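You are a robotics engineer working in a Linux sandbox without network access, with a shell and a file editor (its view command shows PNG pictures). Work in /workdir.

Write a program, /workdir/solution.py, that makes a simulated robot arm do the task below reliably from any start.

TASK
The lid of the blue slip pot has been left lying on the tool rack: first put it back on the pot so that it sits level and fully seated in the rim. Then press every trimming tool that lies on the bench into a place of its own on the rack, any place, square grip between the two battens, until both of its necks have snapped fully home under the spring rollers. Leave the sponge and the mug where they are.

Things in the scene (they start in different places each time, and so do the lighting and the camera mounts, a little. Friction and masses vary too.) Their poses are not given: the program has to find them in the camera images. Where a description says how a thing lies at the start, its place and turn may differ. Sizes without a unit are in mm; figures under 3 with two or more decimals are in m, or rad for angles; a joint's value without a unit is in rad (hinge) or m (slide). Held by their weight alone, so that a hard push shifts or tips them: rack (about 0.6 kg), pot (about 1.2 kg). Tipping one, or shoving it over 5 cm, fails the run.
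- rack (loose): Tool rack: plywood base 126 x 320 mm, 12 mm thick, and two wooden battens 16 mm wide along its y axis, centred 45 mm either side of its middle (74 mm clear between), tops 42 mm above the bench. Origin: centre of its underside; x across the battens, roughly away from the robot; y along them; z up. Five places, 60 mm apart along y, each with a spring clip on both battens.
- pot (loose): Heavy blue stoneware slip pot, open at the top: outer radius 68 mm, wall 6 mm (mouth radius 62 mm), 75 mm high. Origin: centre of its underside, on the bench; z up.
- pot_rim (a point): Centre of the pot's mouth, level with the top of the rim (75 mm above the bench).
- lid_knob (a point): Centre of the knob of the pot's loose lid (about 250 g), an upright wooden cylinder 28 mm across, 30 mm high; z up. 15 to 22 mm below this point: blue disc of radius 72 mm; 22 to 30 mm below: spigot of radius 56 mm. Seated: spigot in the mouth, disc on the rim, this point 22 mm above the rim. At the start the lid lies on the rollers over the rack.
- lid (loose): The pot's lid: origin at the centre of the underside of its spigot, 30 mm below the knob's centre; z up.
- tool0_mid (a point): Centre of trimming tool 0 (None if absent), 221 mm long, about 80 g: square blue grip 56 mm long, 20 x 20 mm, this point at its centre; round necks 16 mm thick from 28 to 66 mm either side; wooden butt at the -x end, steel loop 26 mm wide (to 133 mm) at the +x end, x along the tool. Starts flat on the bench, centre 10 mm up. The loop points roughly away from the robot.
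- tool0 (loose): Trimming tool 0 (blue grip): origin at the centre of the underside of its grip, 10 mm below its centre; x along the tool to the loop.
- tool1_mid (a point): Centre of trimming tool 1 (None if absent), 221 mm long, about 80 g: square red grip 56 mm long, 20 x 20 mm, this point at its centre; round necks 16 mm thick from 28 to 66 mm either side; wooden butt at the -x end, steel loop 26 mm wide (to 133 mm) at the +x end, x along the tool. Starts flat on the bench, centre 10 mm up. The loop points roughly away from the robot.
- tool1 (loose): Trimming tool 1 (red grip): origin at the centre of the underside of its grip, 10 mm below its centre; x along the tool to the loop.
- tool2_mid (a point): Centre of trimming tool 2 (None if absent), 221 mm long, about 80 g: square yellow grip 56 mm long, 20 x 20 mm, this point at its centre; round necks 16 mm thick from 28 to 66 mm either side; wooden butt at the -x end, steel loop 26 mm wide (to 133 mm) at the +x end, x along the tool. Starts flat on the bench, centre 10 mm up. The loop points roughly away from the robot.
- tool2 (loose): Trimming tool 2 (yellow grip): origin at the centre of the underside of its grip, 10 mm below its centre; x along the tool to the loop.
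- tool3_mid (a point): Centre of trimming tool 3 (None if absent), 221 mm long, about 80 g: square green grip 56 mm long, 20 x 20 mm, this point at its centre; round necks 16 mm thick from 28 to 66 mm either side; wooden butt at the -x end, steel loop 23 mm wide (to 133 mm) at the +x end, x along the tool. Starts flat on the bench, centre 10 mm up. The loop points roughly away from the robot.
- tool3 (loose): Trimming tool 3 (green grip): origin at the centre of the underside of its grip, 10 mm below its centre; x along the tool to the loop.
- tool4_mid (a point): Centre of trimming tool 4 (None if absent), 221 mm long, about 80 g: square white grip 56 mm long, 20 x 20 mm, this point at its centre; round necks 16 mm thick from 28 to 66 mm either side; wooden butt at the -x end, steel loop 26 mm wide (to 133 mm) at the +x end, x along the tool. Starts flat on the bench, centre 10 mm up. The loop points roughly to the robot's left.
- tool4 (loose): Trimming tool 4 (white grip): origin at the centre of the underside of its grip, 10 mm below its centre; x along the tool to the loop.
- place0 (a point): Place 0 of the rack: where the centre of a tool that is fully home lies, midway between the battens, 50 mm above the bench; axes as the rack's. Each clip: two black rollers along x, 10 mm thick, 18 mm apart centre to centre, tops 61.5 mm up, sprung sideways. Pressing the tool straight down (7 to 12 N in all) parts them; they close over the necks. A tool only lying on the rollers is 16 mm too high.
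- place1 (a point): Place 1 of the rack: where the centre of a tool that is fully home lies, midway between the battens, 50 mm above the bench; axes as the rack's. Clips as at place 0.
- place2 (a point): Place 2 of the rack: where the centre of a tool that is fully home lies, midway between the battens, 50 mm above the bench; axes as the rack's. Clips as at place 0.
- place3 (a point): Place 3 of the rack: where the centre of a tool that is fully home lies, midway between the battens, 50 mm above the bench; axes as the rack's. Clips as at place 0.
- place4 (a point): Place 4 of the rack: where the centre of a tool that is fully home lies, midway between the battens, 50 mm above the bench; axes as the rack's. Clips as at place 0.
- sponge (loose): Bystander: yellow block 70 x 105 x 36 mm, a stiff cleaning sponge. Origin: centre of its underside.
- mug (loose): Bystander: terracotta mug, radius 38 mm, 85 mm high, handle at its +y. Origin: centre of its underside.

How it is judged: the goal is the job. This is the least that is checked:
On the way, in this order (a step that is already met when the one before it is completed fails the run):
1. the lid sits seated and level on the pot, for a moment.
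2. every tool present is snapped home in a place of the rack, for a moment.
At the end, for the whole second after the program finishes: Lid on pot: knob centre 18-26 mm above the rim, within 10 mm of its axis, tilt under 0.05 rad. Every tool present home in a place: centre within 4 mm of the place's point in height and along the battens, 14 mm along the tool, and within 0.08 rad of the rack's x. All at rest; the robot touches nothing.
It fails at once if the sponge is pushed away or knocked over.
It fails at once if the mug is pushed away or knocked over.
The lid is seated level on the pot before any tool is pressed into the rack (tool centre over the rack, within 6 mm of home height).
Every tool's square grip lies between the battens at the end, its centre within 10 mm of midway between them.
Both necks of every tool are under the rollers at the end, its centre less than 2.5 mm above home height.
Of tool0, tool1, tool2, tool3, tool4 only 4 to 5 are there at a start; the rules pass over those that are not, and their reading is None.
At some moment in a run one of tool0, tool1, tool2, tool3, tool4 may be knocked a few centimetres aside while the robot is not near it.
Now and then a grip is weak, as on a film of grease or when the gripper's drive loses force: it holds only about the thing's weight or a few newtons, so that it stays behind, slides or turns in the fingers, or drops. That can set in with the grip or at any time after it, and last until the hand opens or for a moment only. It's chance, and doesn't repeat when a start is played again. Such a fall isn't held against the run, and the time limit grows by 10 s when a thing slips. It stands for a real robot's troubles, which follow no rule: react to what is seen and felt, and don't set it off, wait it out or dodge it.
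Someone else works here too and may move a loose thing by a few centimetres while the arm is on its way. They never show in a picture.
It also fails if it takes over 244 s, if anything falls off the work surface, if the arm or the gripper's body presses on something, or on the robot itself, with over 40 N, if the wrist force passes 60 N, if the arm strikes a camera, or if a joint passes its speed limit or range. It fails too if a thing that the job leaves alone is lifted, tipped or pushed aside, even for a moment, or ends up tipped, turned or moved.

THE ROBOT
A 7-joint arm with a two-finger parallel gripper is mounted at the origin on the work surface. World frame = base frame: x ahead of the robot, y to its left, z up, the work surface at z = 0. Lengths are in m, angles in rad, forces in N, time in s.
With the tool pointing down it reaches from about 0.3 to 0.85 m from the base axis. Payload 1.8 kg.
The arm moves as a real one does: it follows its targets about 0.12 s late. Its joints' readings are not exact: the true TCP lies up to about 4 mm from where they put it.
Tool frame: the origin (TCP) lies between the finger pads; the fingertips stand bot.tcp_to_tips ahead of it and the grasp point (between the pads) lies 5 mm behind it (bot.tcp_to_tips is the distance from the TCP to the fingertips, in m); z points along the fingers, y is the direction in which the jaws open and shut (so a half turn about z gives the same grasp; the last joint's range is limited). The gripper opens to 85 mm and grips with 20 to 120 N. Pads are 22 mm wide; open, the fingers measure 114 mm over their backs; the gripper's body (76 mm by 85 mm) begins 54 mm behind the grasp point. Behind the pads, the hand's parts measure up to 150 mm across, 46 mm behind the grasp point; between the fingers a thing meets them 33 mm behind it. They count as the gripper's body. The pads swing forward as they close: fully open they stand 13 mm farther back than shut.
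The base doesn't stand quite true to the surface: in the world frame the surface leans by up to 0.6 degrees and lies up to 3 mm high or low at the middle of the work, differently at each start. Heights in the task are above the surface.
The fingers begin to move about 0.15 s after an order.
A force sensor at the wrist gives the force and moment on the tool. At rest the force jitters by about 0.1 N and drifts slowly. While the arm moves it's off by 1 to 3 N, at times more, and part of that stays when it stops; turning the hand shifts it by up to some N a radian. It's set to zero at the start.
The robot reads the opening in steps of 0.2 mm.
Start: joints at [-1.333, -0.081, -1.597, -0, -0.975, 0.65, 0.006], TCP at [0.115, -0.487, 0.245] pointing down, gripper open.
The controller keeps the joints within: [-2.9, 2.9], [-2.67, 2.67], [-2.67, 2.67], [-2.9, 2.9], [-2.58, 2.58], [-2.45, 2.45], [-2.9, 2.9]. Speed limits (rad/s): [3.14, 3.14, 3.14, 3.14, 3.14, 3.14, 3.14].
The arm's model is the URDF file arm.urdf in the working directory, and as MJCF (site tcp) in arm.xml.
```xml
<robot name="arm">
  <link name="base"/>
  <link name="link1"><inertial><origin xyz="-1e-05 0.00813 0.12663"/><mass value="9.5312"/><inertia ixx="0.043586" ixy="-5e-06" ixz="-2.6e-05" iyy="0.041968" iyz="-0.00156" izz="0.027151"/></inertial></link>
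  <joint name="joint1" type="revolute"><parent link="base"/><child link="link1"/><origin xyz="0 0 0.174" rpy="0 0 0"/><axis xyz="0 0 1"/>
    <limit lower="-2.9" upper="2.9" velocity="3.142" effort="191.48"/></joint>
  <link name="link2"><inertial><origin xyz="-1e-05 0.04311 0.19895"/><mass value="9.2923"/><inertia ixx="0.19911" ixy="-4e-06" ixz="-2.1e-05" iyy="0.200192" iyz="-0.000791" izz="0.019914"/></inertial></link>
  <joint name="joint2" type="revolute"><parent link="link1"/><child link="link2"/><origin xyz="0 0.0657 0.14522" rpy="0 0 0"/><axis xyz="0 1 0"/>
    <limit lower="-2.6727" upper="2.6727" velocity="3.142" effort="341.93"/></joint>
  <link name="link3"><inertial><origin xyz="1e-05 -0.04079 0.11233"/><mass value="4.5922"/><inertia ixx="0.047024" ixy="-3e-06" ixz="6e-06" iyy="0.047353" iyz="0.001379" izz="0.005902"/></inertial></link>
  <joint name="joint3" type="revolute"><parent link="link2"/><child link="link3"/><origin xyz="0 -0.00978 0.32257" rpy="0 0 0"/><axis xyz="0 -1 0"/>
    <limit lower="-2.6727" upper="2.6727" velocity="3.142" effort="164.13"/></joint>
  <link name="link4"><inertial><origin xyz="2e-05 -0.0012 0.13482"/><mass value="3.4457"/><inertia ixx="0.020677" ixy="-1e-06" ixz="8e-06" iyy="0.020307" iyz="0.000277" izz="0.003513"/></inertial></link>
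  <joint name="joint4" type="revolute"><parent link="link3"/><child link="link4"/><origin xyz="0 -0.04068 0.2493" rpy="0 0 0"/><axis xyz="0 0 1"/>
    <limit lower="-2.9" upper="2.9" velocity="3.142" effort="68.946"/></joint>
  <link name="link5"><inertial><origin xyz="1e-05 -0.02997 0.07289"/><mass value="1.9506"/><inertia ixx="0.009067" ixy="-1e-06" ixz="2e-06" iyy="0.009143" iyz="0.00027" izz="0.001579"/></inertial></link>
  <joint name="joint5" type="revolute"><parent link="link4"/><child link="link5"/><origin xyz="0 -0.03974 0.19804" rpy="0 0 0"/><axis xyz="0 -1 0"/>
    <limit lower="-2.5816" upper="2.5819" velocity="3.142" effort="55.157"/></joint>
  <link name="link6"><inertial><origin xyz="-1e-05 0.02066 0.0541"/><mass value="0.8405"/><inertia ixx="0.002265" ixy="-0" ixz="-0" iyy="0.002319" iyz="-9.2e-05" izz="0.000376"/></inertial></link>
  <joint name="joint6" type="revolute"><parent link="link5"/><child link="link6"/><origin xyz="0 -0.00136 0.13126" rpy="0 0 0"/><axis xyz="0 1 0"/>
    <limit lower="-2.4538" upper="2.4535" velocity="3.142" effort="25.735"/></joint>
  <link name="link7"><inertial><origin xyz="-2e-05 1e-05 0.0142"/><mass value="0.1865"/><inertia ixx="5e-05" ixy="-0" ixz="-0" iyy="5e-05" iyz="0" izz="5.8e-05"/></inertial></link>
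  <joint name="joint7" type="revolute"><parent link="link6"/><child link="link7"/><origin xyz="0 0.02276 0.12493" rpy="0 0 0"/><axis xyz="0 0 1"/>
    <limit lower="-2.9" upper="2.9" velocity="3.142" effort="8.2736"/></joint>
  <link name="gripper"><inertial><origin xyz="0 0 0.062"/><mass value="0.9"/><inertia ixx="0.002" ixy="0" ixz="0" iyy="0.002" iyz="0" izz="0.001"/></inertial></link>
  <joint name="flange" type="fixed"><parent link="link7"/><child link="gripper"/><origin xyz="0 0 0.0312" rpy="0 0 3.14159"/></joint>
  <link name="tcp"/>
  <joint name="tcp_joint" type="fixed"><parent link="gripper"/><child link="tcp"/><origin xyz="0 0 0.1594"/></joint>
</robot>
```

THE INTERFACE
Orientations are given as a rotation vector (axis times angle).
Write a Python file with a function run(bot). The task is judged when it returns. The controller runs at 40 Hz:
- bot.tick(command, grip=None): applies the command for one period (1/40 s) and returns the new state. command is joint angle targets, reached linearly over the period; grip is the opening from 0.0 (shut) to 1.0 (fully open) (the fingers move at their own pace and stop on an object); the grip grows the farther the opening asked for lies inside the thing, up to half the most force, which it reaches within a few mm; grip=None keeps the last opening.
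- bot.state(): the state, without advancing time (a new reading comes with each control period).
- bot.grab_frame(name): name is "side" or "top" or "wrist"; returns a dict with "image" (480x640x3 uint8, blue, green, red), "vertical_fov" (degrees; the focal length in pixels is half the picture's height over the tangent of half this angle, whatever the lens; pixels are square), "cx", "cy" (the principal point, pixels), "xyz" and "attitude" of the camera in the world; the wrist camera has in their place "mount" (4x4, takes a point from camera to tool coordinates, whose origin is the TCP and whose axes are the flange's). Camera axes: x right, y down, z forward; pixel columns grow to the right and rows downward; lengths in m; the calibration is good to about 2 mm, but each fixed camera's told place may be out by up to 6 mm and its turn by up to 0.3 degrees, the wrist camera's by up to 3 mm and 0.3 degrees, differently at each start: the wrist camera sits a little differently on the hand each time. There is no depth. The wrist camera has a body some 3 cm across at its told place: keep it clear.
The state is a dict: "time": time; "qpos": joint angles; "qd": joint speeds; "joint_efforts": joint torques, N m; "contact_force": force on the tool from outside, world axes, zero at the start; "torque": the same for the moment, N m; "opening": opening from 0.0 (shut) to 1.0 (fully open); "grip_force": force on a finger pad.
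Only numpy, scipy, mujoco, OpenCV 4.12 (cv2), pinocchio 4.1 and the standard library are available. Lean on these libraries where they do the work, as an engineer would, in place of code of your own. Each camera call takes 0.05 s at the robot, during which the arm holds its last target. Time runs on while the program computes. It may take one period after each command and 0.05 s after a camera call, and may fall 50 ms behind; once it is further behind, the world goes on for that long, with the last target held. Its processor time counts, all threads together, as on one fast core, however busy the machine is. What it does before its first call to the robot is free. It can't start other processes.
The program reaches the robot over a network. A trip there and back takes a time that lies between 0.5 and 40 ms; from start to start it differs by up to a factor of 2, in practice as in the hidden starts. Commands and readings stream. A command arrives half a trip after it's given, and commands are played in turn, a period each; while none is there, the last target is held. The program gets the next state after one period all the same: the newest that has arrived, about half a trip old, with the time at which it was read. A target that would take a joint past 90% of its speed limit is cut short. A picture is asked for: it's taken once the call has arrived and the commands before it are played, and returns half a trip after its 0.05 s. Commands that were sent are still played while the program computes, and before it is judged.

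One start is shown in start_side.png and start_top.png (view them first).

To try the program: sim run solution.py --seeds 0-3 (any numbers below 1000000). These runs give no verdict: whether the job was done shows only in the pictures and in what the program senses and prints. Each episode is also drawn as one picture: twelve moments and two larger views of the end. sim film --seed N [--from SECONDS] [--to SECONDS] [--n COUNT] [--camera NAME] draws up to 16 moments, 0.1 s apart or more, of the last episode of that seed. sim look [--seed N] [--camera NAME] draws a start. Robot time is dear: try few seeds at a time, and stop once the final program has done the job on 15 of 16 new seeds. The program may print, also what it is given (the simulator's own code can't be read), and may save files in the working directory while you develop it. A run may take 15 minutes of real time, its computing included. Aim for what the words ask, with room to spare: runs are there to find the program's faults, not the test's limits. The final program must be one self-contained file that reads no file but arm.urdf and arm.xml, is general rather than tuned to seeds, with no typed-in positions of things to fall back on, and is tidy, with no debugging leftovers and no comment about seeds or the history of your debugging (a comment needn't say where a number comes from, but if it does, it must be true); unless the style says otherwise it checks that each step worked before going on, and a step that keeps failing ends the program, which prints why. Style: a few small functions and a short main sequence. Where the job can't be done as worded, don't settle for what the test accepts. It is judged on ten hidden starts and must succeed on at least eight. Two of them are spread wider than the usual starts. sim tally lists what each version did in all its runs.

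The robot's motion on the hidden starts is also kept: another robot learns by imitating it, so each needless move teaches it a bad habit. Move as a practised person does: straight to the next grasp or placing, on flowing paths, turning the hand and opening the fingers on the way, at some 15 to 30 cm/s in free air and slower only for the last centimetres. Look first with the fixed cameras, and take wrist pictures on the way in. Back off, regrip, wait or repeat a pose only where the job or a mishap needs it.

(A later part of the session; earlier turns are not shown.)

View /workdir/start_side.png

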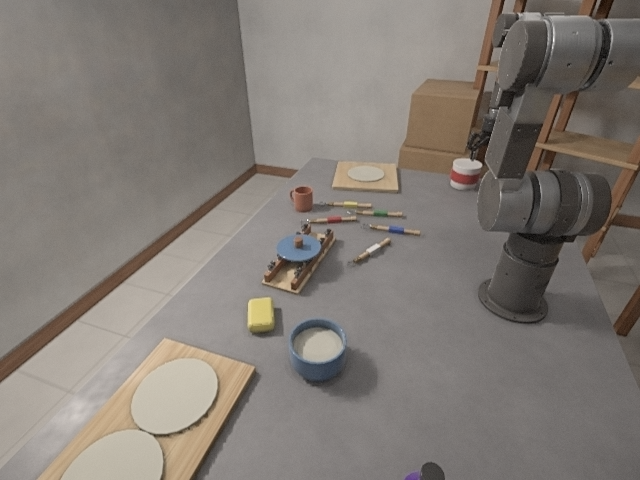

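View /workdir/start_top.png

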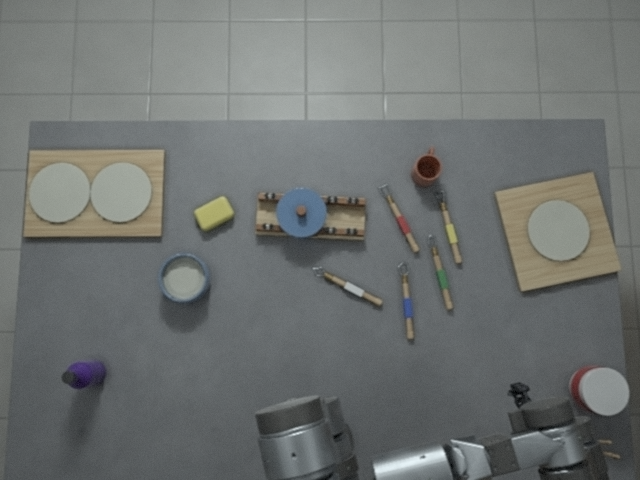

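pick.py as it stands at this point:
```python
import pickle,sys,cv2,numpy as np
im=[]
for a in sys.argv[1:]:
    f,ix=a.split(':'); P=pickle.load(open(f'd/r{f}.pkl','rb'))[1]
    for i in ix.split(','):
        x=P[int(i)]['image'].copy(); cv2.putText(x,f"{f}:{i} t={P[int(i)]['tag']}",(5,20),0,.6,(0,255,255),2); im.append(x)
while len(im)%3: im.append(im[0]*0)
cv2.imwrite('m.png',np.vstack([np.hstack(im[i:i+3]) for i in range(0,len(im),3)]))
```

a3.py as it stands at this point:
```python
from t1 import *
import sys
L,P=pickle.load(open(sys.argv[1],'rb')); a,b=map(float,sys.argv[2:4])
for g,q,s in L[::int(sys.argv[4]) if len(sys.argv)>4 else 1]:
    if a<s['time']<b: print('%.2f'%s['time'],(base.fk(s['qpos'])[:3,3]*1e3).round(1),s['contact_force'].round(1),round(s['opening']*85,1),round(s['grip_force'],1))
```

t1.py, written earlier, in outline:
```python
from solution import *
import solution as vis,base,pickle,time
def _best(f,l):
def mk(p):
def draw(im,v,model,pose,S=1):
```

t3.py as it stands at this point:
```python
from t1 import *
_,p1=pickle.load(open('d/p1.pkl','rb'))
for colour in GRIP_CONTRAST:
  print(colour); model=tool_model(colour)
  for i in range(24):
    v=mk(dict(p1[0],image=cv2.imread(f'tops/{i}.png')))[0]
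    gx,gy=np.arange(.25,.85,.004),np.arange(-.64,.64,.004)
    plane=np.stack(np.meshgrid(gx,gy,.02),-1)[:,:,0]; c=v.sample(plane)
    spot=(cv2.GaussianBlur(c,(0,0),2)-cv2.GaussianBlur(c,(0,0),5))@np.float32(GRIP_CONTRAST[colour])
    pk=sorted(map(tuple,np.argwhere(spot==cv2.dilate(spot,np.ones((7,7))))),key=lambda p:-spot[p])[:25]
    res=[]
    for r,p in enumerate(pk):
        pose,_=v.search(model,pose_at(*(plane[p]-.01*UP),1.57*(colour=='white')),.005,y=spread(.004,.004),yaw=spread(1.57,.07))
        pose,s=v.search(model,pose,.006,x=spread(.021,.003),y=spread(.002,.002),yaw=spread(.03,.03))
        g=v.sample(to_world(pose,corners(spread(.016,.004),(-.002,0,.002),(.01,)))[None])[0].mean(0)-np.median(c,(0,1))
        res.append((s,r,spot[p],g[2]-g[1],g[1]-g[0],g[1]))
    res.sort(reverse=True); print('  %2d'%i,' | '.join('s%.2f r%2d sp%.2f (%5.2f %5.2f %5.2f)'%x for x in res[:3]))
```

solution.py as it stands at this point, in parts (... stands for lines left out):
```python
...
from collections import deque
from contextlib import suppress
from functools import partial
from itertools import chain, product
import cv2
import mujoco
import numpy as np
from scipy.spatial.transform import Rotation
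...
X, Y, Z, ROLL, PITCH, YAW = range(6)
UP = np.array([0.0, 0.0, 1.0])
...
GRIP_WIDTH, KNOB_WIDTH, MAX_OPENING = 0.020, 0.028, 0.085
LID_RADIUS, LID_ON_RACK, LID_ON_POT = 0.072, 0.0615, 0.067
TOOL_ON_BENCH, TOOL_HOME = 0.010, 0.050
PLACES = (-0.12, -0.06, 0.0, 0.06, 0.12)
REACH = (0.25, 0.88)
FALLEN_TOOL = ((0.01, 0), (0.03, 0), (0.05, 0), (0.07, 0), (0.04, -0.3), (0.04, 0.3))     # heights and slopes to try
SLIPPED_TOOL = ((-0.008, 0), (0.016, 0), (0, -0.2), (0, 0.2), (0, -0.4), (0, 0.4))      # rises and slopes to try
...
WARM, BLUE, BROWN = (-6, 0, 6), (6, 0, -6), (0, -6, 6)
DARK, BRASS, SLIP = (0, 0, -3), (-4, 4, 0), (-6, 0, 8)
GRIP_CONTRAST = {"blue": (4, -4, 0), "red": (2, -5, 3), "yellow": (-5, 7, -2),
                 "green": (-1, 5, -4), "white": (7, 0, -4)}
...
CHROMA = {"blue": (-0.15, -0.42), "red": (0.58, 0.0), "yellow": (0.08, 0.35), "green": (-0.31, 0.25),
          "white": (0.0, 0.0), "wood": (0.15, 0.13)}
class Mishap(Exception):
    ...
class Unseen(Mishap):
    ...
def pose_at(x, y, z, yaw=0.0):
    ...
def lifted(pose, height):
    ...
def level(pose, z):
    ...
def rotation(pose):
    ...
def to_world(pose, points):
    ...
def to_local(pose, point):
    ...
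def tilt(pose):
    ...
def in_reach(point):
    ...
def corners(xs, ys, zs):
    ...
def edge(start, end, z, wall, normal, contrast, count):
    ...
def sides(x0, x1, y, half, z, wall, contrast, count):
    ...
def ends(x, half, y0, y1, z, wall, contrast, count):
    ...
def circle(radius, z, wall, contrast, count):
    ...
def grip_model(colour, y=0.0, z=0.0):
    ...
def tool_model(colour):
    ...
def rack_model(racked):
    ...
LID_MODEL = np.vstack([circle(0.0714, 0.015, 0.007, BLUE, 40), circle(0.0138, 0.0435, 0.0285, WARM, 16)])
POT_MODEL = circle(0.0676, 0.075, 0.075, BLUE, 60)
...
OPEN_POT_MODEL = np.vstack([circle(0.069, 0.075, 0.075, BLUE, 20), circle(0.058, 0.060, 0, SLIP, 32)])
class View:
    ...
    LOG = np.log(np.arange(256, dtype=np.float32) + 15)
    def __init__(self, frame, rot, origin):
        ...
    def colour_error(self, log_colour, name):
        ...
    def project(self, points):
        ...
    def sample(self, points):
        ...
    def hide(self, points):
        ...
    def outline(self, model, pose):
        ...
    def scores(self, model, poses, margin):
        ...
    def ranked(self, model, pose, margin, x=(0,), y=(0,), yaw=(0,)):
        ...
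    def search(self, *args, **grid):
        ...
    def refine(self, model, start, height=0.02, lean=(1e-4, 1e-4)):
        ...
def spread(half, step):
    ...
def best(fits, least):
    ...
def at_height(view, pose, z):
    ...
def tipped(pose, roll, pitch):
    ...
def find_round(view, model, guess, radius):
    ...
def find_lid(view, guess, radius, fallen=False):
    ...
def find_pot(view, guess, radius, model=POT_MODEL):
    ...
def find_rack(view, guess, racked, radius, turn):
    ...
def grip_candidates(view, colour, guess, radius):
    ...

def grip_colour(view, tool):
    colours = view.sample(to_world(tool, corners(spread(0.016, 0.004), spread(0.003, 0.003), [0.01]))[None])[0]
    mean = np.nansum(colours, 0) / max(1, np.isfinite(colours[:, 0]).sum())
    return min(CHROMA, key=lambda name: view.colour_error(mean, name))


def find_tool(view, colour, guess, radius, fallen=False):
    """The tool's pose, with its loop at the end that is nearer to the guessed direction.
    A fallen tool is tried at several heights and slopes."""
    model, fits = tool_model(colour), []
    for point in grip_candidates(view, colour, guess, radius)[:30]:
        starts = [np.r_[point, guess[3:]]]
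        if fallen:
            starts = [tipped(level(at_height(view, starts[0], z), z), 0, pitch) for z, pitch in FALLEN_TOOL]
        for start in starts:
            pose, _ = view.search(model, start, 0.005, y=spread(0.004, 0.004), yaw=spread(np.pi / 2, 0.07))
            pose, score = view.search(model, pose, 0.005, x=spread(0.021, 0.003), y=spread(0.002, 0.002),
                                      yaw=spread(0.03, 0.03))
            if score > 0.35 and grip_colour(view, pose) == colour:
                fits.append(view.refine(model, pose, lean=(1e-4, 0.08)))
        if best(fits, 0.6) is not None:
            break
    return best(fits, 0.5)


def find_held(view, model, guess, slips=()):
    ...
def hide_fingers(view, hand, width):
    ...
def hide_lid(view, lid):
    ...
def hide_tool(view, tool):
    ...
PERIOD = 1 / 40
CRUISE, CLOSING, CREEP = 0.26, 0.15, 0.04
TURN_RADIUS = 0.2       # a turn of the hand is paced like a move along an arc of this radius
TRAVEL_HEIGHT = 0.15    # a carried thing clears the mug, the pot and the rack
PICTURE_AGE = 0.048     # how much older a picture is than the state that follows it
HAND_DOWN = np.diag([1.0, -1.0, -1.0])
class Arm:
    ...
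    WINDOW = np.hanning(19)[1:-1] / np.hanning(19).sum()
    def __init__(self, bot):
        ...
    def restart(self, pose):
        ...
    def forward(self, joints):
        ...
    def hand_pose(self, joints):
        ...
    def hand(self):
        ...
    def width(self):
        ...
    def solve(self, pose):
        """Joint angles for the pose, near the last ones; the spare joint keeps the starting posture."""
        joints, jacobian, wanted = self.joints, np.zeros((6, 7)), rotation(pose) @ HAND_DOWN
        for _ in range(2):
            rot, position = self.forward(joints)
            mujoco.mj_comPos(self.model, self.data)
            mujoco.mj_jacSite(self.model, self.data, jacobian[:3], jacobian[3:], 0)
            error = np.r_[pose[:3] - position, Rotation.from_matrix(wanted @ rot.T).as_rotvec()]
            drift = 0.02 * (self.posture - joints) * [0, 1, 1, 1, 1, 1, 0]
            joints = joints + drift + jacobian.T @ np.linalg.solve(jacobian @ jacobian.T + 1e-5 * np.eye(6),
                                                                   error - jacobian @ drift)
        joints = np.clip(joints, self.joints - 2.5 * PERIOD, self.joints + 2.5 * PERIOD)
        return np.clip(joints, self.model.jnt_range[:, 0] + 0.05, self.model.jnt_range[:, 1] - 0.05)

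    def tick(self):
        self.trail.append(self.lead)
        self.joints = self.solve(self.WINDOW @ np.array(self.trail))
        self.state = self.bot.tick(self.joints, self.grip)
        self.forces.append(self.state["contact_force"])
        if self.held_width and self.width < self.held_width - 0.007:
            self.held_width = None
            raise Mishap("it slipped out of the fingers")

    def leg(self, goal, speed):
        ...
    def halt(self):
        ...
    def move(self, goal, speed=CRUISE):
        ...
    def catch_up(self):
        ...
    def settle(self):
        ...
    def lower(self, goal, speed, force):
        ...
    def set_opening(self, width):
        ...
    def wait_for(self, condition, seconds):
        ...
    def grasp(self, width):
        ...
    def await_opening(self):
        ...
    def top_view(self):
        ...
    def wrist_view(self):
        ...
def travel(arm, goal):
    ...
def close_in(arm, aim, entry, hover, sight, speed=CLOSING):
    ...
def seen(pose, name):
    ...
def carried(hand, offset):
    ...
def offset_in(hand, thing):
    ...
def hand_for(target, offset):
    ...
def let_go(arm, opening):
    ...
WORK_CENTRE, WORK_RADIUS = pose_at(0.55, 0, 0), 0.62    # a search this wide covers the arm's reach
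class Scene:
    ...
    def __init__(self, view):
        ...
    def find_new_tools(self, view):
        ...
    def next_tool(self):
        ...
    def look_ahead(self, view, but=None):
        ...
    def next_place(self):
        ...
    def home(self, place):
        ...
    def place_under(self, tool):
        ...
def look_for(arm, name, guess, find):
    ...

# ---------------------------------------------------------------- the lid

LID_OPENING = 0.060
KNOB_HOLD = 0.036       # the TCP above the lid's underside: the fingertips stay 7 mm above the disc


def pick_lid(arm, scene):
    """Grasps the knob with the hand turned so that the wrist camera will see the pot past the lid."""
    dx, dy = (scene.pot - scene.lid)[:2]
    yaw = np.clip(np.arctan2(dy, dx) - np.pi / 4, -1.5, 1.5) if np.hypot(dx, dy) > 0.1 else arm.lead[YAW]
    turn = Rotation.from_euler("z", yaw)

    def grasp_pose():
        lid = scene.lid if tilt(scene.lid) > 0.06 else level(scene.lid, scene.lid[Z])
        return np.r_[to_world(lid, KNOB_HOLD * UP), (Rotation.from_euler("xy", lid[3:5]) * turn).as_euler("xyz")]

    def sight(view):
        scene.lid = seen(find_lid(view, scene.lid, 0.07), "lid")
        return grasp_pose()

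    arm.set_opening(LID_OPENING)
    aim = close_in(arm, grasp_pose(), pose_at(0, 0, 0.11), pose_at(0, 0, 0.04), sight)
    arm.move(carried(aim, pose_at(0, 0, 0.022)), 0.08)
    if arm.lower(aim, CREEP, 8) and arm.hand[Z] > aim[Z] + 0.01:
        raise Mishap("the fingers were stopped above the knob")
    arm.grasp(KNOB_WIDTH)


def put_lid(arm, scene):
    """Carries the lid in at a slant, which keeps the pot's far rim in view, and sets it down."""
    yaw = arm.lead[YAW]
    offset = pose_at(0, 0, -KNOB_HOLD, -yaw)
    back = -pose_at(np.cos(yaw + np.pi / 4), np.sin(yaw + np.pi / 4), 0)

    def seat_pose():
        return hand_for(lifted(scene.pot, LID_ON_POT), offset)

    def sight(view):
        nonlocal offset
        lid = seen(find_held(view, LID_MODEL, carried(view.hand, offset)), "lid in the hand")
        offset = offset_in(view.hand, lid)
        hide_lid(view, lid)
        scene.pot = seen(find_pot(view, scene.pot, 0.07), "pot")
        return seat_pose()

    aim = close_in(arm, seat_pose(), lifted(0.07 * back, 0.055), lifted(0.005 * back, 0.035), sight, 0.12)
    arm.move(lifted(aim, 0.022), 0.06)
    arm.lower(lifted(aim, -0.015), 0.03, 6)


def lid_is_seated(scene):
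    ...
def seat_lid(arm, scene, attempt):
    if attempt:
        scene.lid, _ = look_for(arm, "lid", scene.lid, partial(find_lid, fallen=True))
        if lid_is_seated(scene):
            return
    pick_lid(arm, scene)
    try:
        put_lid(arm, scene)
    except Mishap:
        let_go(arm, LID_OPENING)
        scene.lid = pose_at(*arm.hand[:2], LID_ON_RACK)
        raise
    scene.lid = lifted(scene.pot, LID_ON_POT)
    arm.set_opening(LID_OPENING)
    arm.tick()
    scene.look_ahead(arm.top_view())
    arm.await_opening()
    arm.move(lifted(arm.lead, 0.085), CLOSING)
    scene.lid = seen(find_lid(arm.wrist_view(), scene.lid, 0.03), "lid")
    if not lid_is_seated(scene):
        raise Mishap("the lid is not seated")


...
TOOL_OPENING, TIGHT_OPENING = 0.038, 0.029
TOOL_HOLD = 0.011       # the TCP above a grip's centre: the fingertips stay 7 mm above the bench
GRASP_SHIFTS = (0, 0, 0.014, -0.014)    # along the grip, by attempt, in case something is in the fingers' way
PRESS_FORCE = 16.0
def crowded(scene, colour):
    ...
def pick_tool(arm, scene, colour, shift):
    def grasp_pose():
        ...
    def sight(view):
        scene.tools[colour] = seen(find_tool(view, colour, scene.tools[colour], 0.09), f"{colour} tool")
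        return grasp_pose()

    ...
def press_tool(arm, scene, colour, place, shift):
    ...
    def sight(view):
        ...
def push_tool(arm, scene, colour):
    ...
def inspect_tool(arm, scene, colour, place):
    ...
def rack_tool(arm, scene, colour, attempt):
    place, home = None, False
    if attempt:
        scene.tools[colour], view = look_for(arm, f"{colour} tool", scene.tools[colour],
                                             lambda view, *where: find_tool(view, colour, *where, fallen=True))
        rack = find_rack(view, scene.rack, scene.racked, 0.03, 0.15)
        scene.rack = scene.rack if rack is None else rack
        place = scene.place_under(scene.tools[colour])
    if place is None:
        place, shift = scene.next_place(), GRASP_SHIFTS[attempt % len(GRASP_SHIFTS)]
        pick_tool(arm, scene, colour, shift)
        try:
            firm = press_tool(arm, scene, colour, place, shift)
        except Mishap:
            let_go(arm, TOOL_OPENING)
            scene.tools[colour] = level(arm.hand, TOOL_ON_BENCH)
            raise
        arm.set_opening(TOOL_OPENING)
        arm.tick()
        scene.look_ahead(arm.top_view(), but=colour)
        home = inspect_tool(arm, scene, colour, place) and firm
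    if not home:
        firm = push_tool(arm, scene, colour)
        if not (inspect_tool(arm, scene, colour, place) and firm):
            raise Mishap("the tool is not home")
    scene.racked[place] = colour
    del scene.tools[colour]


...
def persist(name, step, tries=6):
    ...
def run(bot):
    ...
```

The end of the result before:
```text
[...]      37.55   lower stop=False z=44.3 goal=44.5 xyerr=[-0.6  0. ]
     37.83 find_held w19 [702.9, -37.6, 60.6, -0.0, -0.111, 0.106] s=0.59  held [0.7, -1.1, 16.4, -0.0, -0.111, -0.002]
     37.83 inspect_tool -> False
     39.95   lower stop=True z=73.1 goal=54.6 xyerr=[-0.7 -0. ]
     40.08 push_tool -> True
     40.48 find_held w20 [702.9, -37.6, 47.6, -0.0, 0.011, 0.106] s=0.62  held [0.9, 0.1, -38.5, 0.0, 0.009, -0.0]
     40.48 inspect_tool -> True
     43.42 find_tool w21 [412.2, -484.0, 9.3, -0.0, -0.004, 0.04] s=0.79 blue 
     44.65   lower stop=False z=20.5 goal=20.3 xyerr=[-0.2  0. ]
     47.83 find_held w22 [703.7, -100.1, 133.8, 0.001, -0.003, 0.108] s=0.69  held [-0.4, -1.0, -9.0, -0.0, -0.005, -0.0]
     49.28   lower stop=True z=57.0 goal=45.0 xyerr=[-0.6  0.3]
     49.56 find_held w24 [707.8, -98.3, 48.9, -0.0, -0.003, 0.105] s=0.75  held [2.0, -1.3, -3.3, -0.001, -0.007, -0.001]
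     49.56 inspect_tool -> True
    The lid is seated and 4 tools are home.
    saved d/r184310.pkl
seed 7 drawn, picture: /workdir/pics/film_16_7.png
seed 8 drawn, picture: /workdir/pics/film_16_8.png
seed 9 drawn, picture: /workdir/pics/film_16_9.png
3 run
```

```bash
cd /workdir; python pick.py 184221:11,12,15 184310:5,6,19 184500:5,7,9; python a3.py d/r184221.pkl 22 24.2 4
```

View /workdir/m.png

View /workdir/pics/film_16_9.png

```text
22.07 [567.7  74.7 160.2] [-1.  -0.5 -0.7] 18.4 62.8
22.17 [563.  100.5 160.6] [-1.2  0.3 -0.2] 18.4 62.8
22.27 [557.9 126.2 160.7] [-0.6 -1.1 -1.4] 18.4 62.8
22.37 [551.6 151.2 160.5] [-0.6 -0.1  0.5] 19.9 0.1
22.47 [546.1 172.1 158.7] [-0.7  0.5  0.1] 20.1 0.0
22.57 [544.4 184.6 152.5] [-1.1  0.9  0.5] 20.1 0.0
22.73 [544.6 188.6 131.8] [-0.8 -0.4 -1.4] 20.1 0.0
22.82 [545.  188.7 120.5] [-0.1  0.5  1.1] 20.1 0.0
22.93 [542.8 187.9 110.8] [-0.8  0.2 -1.7] 20.1 0.0
23.02 [543.8 188.5 114. ] [ 1.5  0.9 -2.2] 20.1 0.0
23.12 [539.9 187.5 131.6] [-2.2 -0.2 -2. ] 20.1 0.0
23.23 [546.3 190.  159.9] [0.2 1.7 2. ] 20.1 0.0
23.32 [547.5 190.6 175.2] [-0.2  0.3  0.4] 20.1 0.0
23.49 [543.5 189.2 175.4] [-1.1  0.2 -1.1] 20.1 0.0
23.59 [544.1 189.4 176.4] [-0.2  0.5  0. ] 20.1 0.0
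23.69 [543.7 188.6 175.6] [-0.8  1.5 -0.9] 20.1 0.0
23.79 [547.5 177.9 178. ] [-1.   1.  -0.4] 20.1 0.0
23.89 [551.9 157.5 179.2] [-0.3  1.   0.2] 20.1 0.0
23.99 [556.3 132.3 178.4] [-0.6  0.6 -0.5] 20.1 0.0
24.09 [561.3 106.6 178.1] [ 0.1 -0.4 -0.2] 20.1 0.0
24.19 [565.5  80.6 177.9] [ 0.6 -0.3  0.4] 20.1 0.0
```

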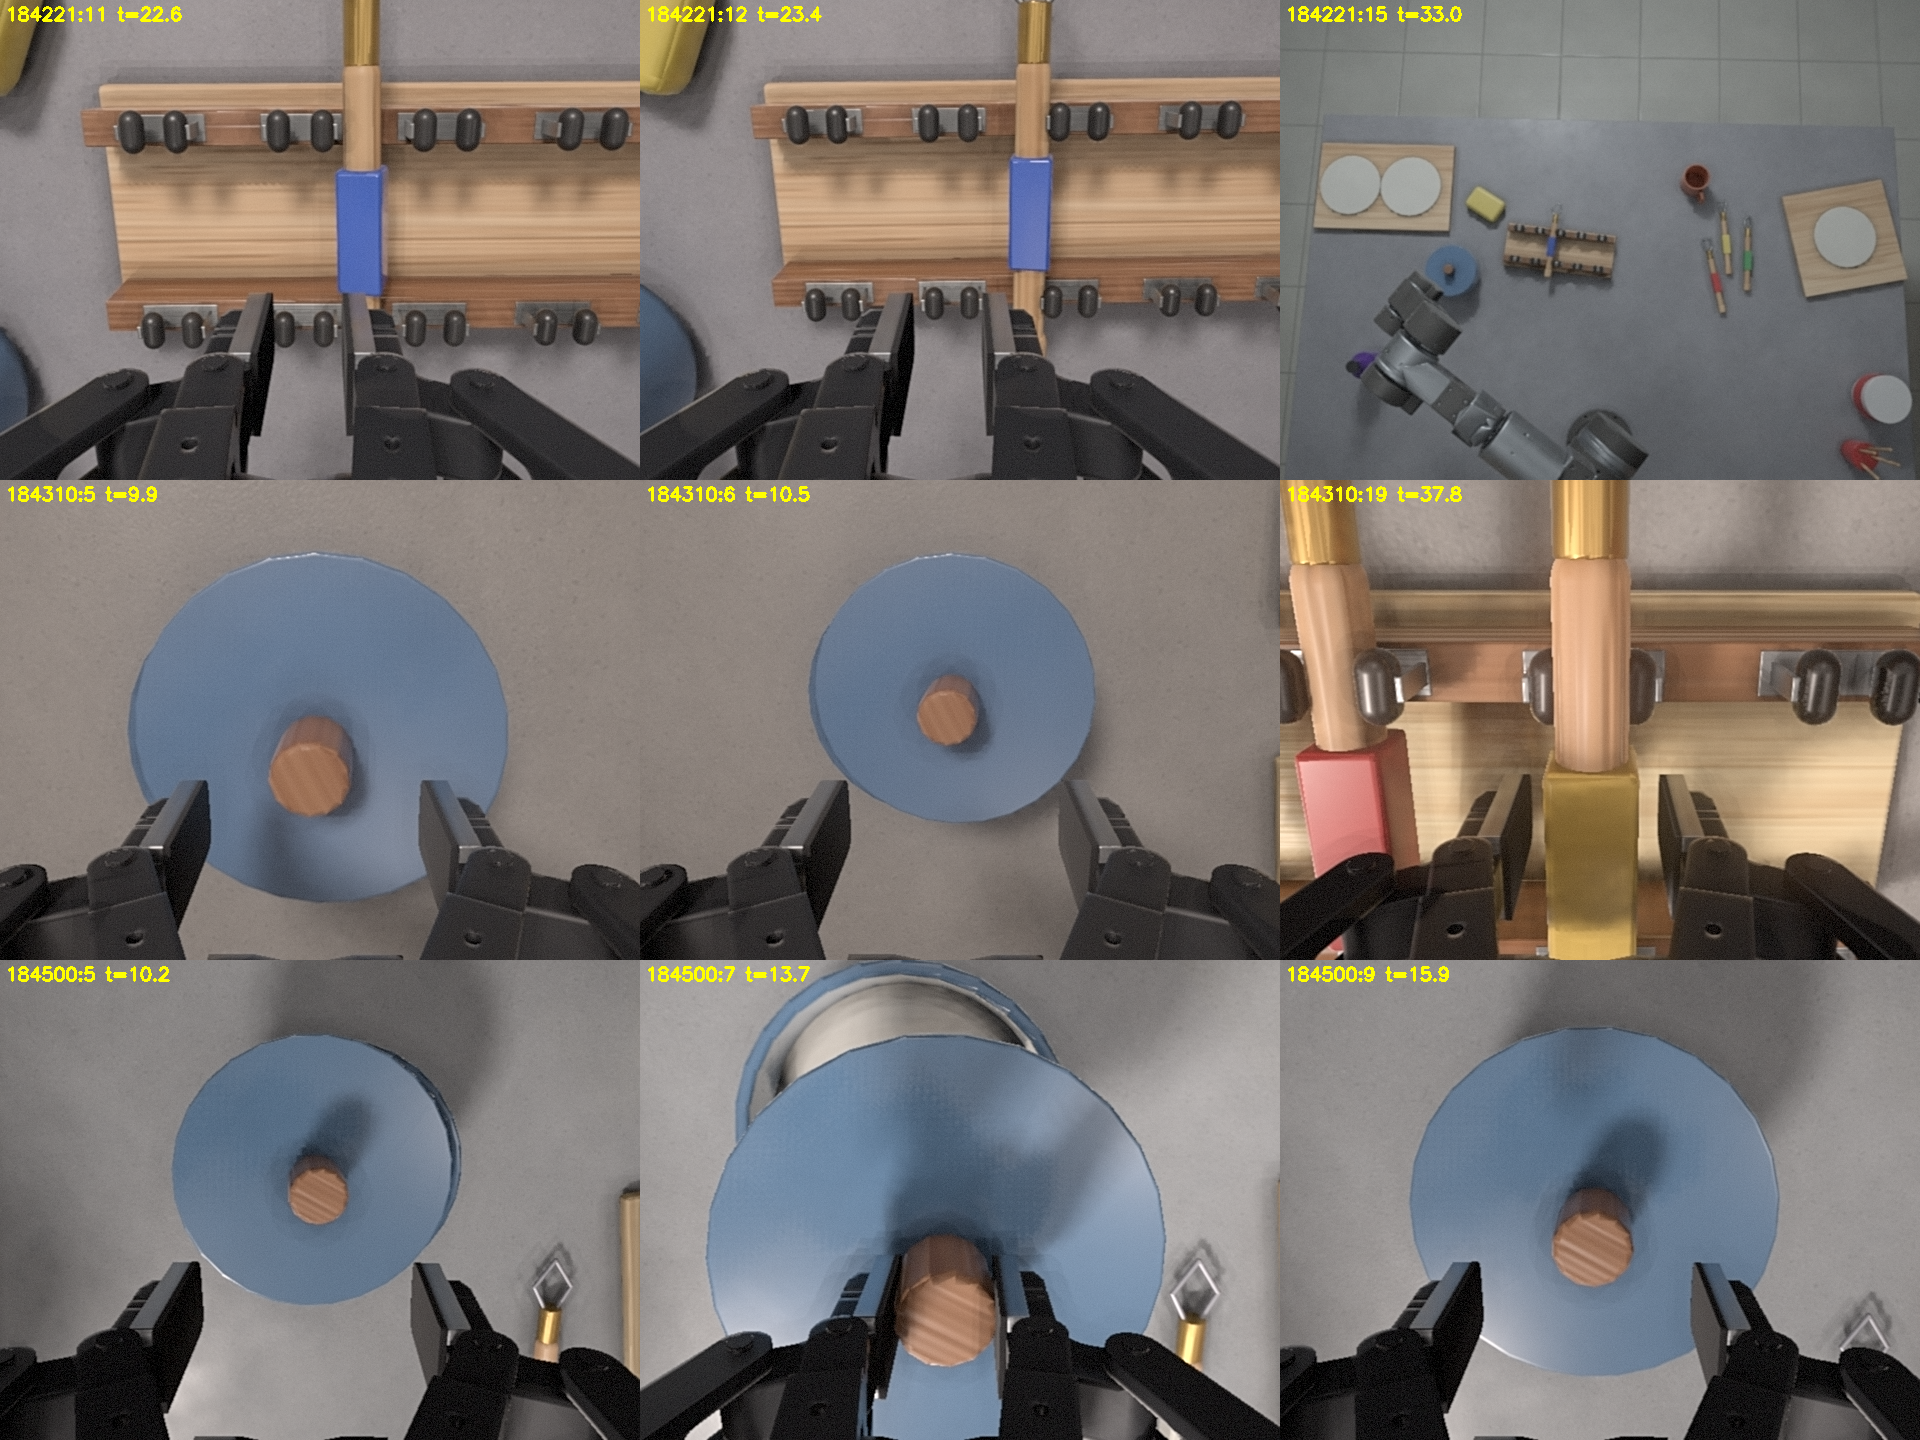

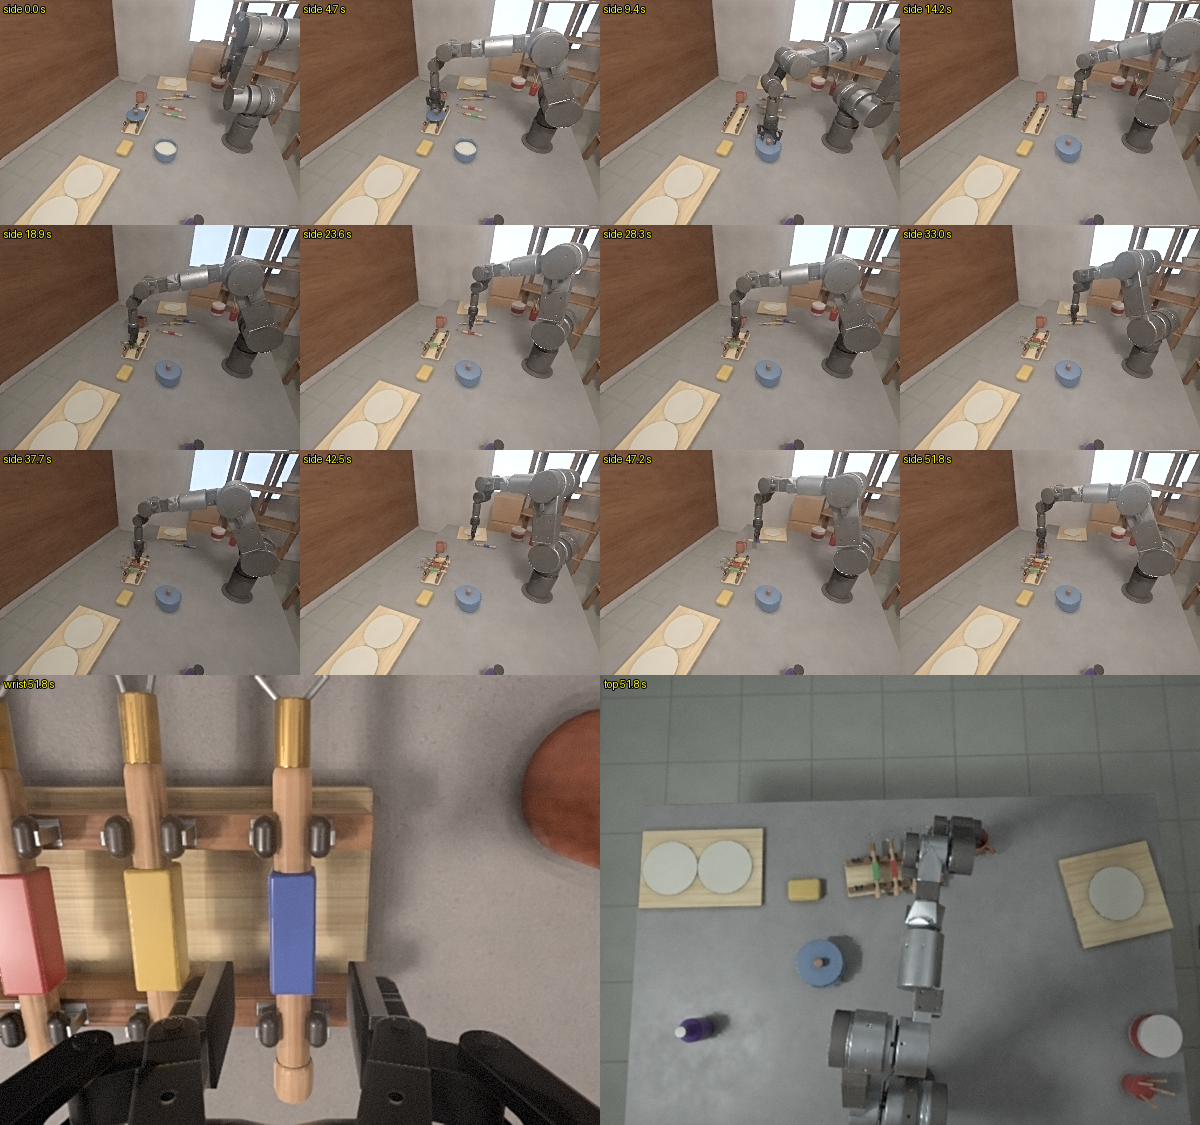

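```bash
cd /workdir; python - <<'E'
s=open('solution.py').read()
def rep(a,b):
    global s
    assert a in s,a
    s=s.replace(a,b)
def between(a,b,new):
    global s
    i=s.index(a); j=s.index(b,i) if b else len(s); s=s[:i]+new+s[j:]
rep("def find_tool(view, colour, guess, radius, fallen=False):","def find_tool(view, colour, guess, radius, least=0.5, fallen=False):")
rep("if score > 0.35 and","if score > least - 0.15 and")
rep("    return best(fits, 0.5)\n","    return best(fits, least)\n")
rep("scene.tools[colour], 0.09)","scene.tools[colour], 0.09, 0.4)")
rep("colour, *where, fallen=True)","colour, *where, 0.37, fallen=True)")
between("    aim = close_in(arm, seat_pose()","    pick_lid(arm, scene)\n",'''    for _ in range(2):
        aim = close_in(arm, seat_pose(), lifted(0.07 * back, 0.055), lifted(0.005 * back, 0.035), sight, 0.12)
        arm.move(lifted(aim, 0.022), 0.06)
        arm.lower(lifted(aim, -0.015), 0.03, 6)
        if arm.hand[Z] < aim[Z] + 0.007:    # a spigot that lands on the rim stops 8 mm higher than a seated one
            return


def check_lid(arm, scene):
    """Looks at the lid while rising from it. With its spigot on the rim it would lean by over 0.06 rad."""
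    arm.move(lifted(arm.lead, 0.085), CLOSING)
    scene.lid = seen(find_lid(arm.wrist_view(), scene.lid, 0.03), "lid")
    off = scene.lid - lifted(scene.pot, LID_ON_POT)
    if np.hypot(off[X], off[Y]) > 0.012 or abs(off[Z]) > 0.01 or tilt(scene.lid) > 0.035:
        raise Mishap("the lid is not seated")


def seat_lid(arm, scene, attempt):
    if attempt:
        scene.lid, _ = look_for(arm, "lid", scene.lid, partial(find_lid, fallen=True))
''')
rep("    pick_lid(arm, scene)\n","    pick_lid(arm, scene)\n    if not attempt:     # the lid, seen from close by, tells the height of the bench\n        scene.pot[Z] = np.clip(scene.lid[Z] - LID_ON_RACK, -0.006, 0.006)\n")
between("    arm.move(lifted(arm.lead, 0.085), CLOSING)\n    scene.lid = seen(find_lid(arm.wrist_view(), scene.lid, 0.03), \"lid\")\n    if not lid_is","\n\n# ------","    check_lid(arm, scene)\n")
open('solution.py','w').write(s)
E
for s in $(seq 24 59); do f=$(sim look --seed $s --camera top | awk '{print $2}'); cp $f tops/$s.png; done
cat > t7.py <<'E'
from t1 import *
P=pickle.load(open('d/r184221.pkl','rb'))[1]; print(find_tool(mk(P[15])[0],'blue',pose_at(.55,0,.01),.62,.37,True),vis.LOGS[-1])
_,p1=pickle.load(open('d/p1.pkl','rb'))
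for i in range(60):
    im=cv2.imread(f'tops/{i}.png'); v=mk(dict(p1[0],image=im))[0]; vis.LOGS.clear(); sc=Scene(v); sco=np.round(vis.LOGS[:3],2)
    gx,gy=np.arange(.55,.95,.003),np.arange(-.6,.0,.003); pl=np.stack(np.meshgrid(gx,gy,.06),-1)[:,:,0]; c=v.sample(pl)
    r=cv2.GaussianBlur(np.nan_to_num(c[...,2]-c[...,1]),(0,0),9); m=pl[np.unravel_index(r.argmax(),r.shape)]
    t=min(sc.tools.values(),key=lambda t:np.linalg.norm((t[:3]-m)[:2]))
    print(i,len(sc.tools),sco,'mug',(to_local(t,m)[:2]*1e3).round(),'potR %.2f rackx %.2f yaw %.2f'%(np.hypot(*sc.pot[:2]),sc.rack[0],sc.rack[5]),'crowded',[c for c in sc.tools if crowded(sc,c)],'Rmax %.2f'%max(np.hypot(*t[:2]) for t in sc.tools.values()))
E
OMP_NUM_THREADS=1 python t7.py
```

```text
[ 0.5418  0.1493  0.0696 -0.      0.     -0.1352] 0.4874857018728269
0 4 [0.85 0.63 0.48] mug [129. 161.] potR 0.63 rackx 0.55 yaw -0.19 crowded [] Rmax 0.69
1 4 [0.84 0.67 0.45] mug [152. 101.] potR 0.63 rackx 0.57 yaw 0.16 crowded [] Rmax 0.69
2 4 [0.86 0.66 0.44] mug [180. -87.] potR 0.60 rackx 0.59 yaw -0.18 crowded [] Rmax 0.68
3 5 [0.84 0.64 0.51] mug [139. 115.] potR 0.57 rackx 0.55 yaw -0.00 crowded [] Rmax 0.73
4 4 [0.84 0.64 0.53] mug [ 222. -212.] potR 0.65 rackx 0.60 yaw -0.18 crowded [] Rmax 0.71
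5 4 [0.86 0.64 0.44] mug [ 198. -114.] potR 0.57 rackx 0.58 yaw -0.07 crowded [] Rmax 0.71
6 5 [0.84 0.64 0.47] mug [254.  49.] potR 0.62 rackx 0.56 yaw -0.06 crowded [] Rmax 0.70
7 4 [0.85 0.66 0.53] mug [125. -79.] potR 0.63 rackx 0.55 yaw -0.14 crowded [] Rmax 0.68
8 5 [0.81 0.61 0.53] mug [168.  70.] potR 0.51 rackx 0.68 yaw 0.07 crowded [] Rmax 0.69
9 4 [0.86 0.68 0.42] mug [285. -18.] potR 0.47 rackx 0.68 yaw 0.12 crowded [] Rmax 0.65
10 4 [0.83 0.61 0.49] mug [211.  59.] potR 0.56 rackx 0.68 yaw -0.16 crowded [] Rmax 0.69
11 4 [0.85 0.64 0.52] mug [226.  55.] potR 0.59 rackx 0.56 yaw -0.17 crowded [] Rmax 0.65
12 5 [0.86 0.65 0.46] mug [194. -64.] potR 0.51 rackx 0.69 yaw -0.13 crowded [] Rmax 0.66
13 4 [0.85 0.6  0.39] mug [167.  83.] potR 0.49 rackx 0.68 yaw -0.08 crowded [] Rmax 0.71
14 4 [0.85 0.66 0.47] mug [196.  34.] potR 0.50 rackx 0.61 yaw 0.10 crowded [] Rmax 0.68
15 4 [0.77 0.63 0.43] mug [241.  59.] potR 0.67 rackx 0.62 yaw -0.19 crowded [] Rmax 0.68
16 4 [0.85 0.67 0.5 ] mug [171. -89.] potR 0.46 rackx 0.57 yaw -0.04 crowded [] Rmax 0.68
17 4 [0.85 0.62 0.37] mug [219.  57.] potR 0.61 rackx 0.64 yaw -0.07 crowded [] Rmax 0.70
18 5 [0.85 0.68 0.49] mug [ 91. -93.] potR 0.62 rackx 0.69 yaw -0.19 crowded [] Rmax 0.73
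19 4 [0.84 0.62 0.44] mug [ 81. -84.] potR 0.64 rackx 0.53 yaw -0.17 crowded [] Rmax 0.66
20 5 [0.85 0.65 0.5 ] mug [125. 126.] potR 0.63 rackx 0.63 yaw 0.00 crowded [] Rmax 0.71
21 5 [0.84 0.61 0.51] mug [ 178. -138.] potR 0.47 rackx 0.50 yaw -0.14 crowded [] Rmax 0.68
22 5 [0.83 0.66 0.54] mug [192. 105.] potR 0.50 rackx 0.60 yaw 0.06 crowded [] Rmax 0.72
23 4 [0.85 0.63 0.5 ] mug [325.  53.] potR 0.58 rackx 0.67 yaw -0.17 crowded [] Rmax 0.66
24 5 [0.85 0.61 0.43] mug [208.  -5.] potR 0.58 rackx 0.55 yaw -0.04 crowded [] Rmax 0.69
25 5 [0.82 0.6  0.41] mug [177. 111.] potR 0.50 rackx 0.64 yaw -0.03 crowded [] Rmax 0.67
26 5 [0.85 0.67 0.46] mug [132.  75.] potR 0.67 rackx 0.63 yaw 0.04 crowded [] Rmax 0.68
27 4 [0.83 0.61 0.52] mug [142. 103.] potR 0.57 rackx 0.66 yaw -0.09 crowded [] Rmax 0.71
28 5 [0.84 0.63 0.54] mug [203.   9.] potR 0.53 rackx 0.55 yaw -0.19 crowded [] Rmax 0.66
29 4 [0.86 0.69 0.47] mug [201.  27.] potR 0.42 rackx 0.55 yaw -0.07 crowded [] Rmax 0.67
30 5 [0.85 0.65 0.48] mug [227. 101.] potR 0.65 rackx 0.69 yaw 0.04 crowded [] Rmax 0.71
31 5 [0.83 0.63 0.49] mug [211.  -3.] potR 0.50 rackx 0.66 yaw -0.04 crowded [] Rmax 0.65
32 5 [0.86 0.58 0.46] mug [113.  85.] potR 0.60 rackx 0.57 yaw -0.05 crowded [] Rmax 0.74
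33 5 [0.85 0.67 0.52] mug [ 131. -165.] potR 0.64 rackx 0.67 yaw -0.12 crowded [] Rmax 0.73
34 5 [0.82 0.55 0.41] mug [257. -75.] potR 0.57 rackx 0.57 yaw 0.03 crowded [] Rmax 0.71
35 5 [0.83 0.61 0.44] mug [152.  92.] potR 0.44 rackx 0.55 yaw 0.17 crowded [] Rmax 0.71
36 5 [0.81 0.56 0.5 ] mug [194.  26.] potR 0.49 rackx 0.60 yaw -0.06 crowded [] Rmax 0.70
37 5 [0.87 0.65 0.46] mug [139. -83.] potR 0.46 rackx 0.55 yaw 0.09 crowded [] Rmax 0.73
38 5 [0.85 0.62 0.47] mug [  10. -127.] potR 0.63 rackx 0.59 yaw 0.03 crowded [] Rmax 0.73
39 5 [0.85 0.65 0.45] mug [232.  -9.] potR 0.63 rackx 0.59 yaw -0.07 crowded [] Rmax 0.70
40 4 [0.84 0.6  0.43] mug [ 136. -119.] potR 0.46 rackx 0.60 yaw -0.15 crowded [] Rmax 0.72
41 5 [0.78 0.66 0.49] mug [208. -23.] potR 0.55 rackx 0.60 yaw 0.11 crowded ['red'] Rmax 0.70
42 4 [0.83 0.56 0.45] mug [127. 128.] potR 0.64 rackx 0.71 yaw 0.03 crowded [] Rmax 0.71
43 4 [0.86 0.62 0.48] mug [ 172. -136.] potR 0.49 rackx 0.65 yaw 0.11 crowded [] Rmax 0.70
44 4 [0.85 0.64 0.49] mug [107. 110.] potR 0.57 rackx 0.64 yaw 0.19 crowded [] Rmax 0.68
45 5 [0.85 0.63 0.55] mug [169. 141.] potR 0.64 rackx 0.66 yaw 0.10 crowded [] Rmax 0.71
46 4 [0.84 0.67 0.48] mug [165. 102.] potR 0.57 rackx 0.69 yaw 0.04 crowded [] Rmax 0.72
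47 4 [0.86 0.62 0.52] mug [192. -57.] potR 0.59 rackx 0.58 yaw -0.12 crowded [] Rmax 0.73
48 5 [0.87 0.66 0.45] mug [204.  -8.] potR 0.57 rackx 0.57 yaw 0.04 crowded [] Rmax 0.64
49 4 [0.84 0.61 0.46] mug [340.  55.] potR 0.47 rackx 0.60 yaw 0.06 crowded [] Rmax 0.68
50 4 [0.8  0.65 0.49] mug [219.   1.] potR 0.46 rackx 0.64 yaw 0.16 crowded [] Rmax 0.69
51 5 [0.86 0.68 0.44] mug [174.  99.] potR 0.54 rackx 0.66 yaw -0.13 crowded [] Rmax 0.70
52 5 [0.85 0.64 0.44] mug [213.  92.] potR 0.60 rackx 0.52 yaw -0.18 crowded [] Rmax 0.67
53 4 [0.86 0.67 0.45] mug [216.  66.] potR 0.55 rackx 0.58 yaw 0.16 crowded [] Rmax 0.63
54 4 [0.83 0.63 0.44] mug [180.  84.] potR 0.64 rackx 0.70 yaw 0.02 crowded [] Rmax 0.68
55 4 [0.85 0.64 0.49] mug [151.  84.] potR 0.55 rackx 0.56 yaw -0.12 crowded [] Rmax 0.68
56 5 [0.86 0.66 0.5 ] mug [ 186. -115.] potR 0.55 rackx 0.70 yaw 0.10 crowded [] Rmax 0.62
57 5 [0.85 0.68 0.5 ] mug [225. -46.] potR 0.58 rackx 0.66 yaw -0.06 crowded [] Rmax 0.71
58 5 [0.84 0.63 0.45] mug [193. -18.] potR 0.59 rackx 0.67 yaw -0.12 crowded [] Rmax 0.69
59 4 [0.83 0.6  0.52] mug [191.  88.] potR 0.62 rackx 0.68 yaw -0.07 crowded [] Rmax 0.69
```

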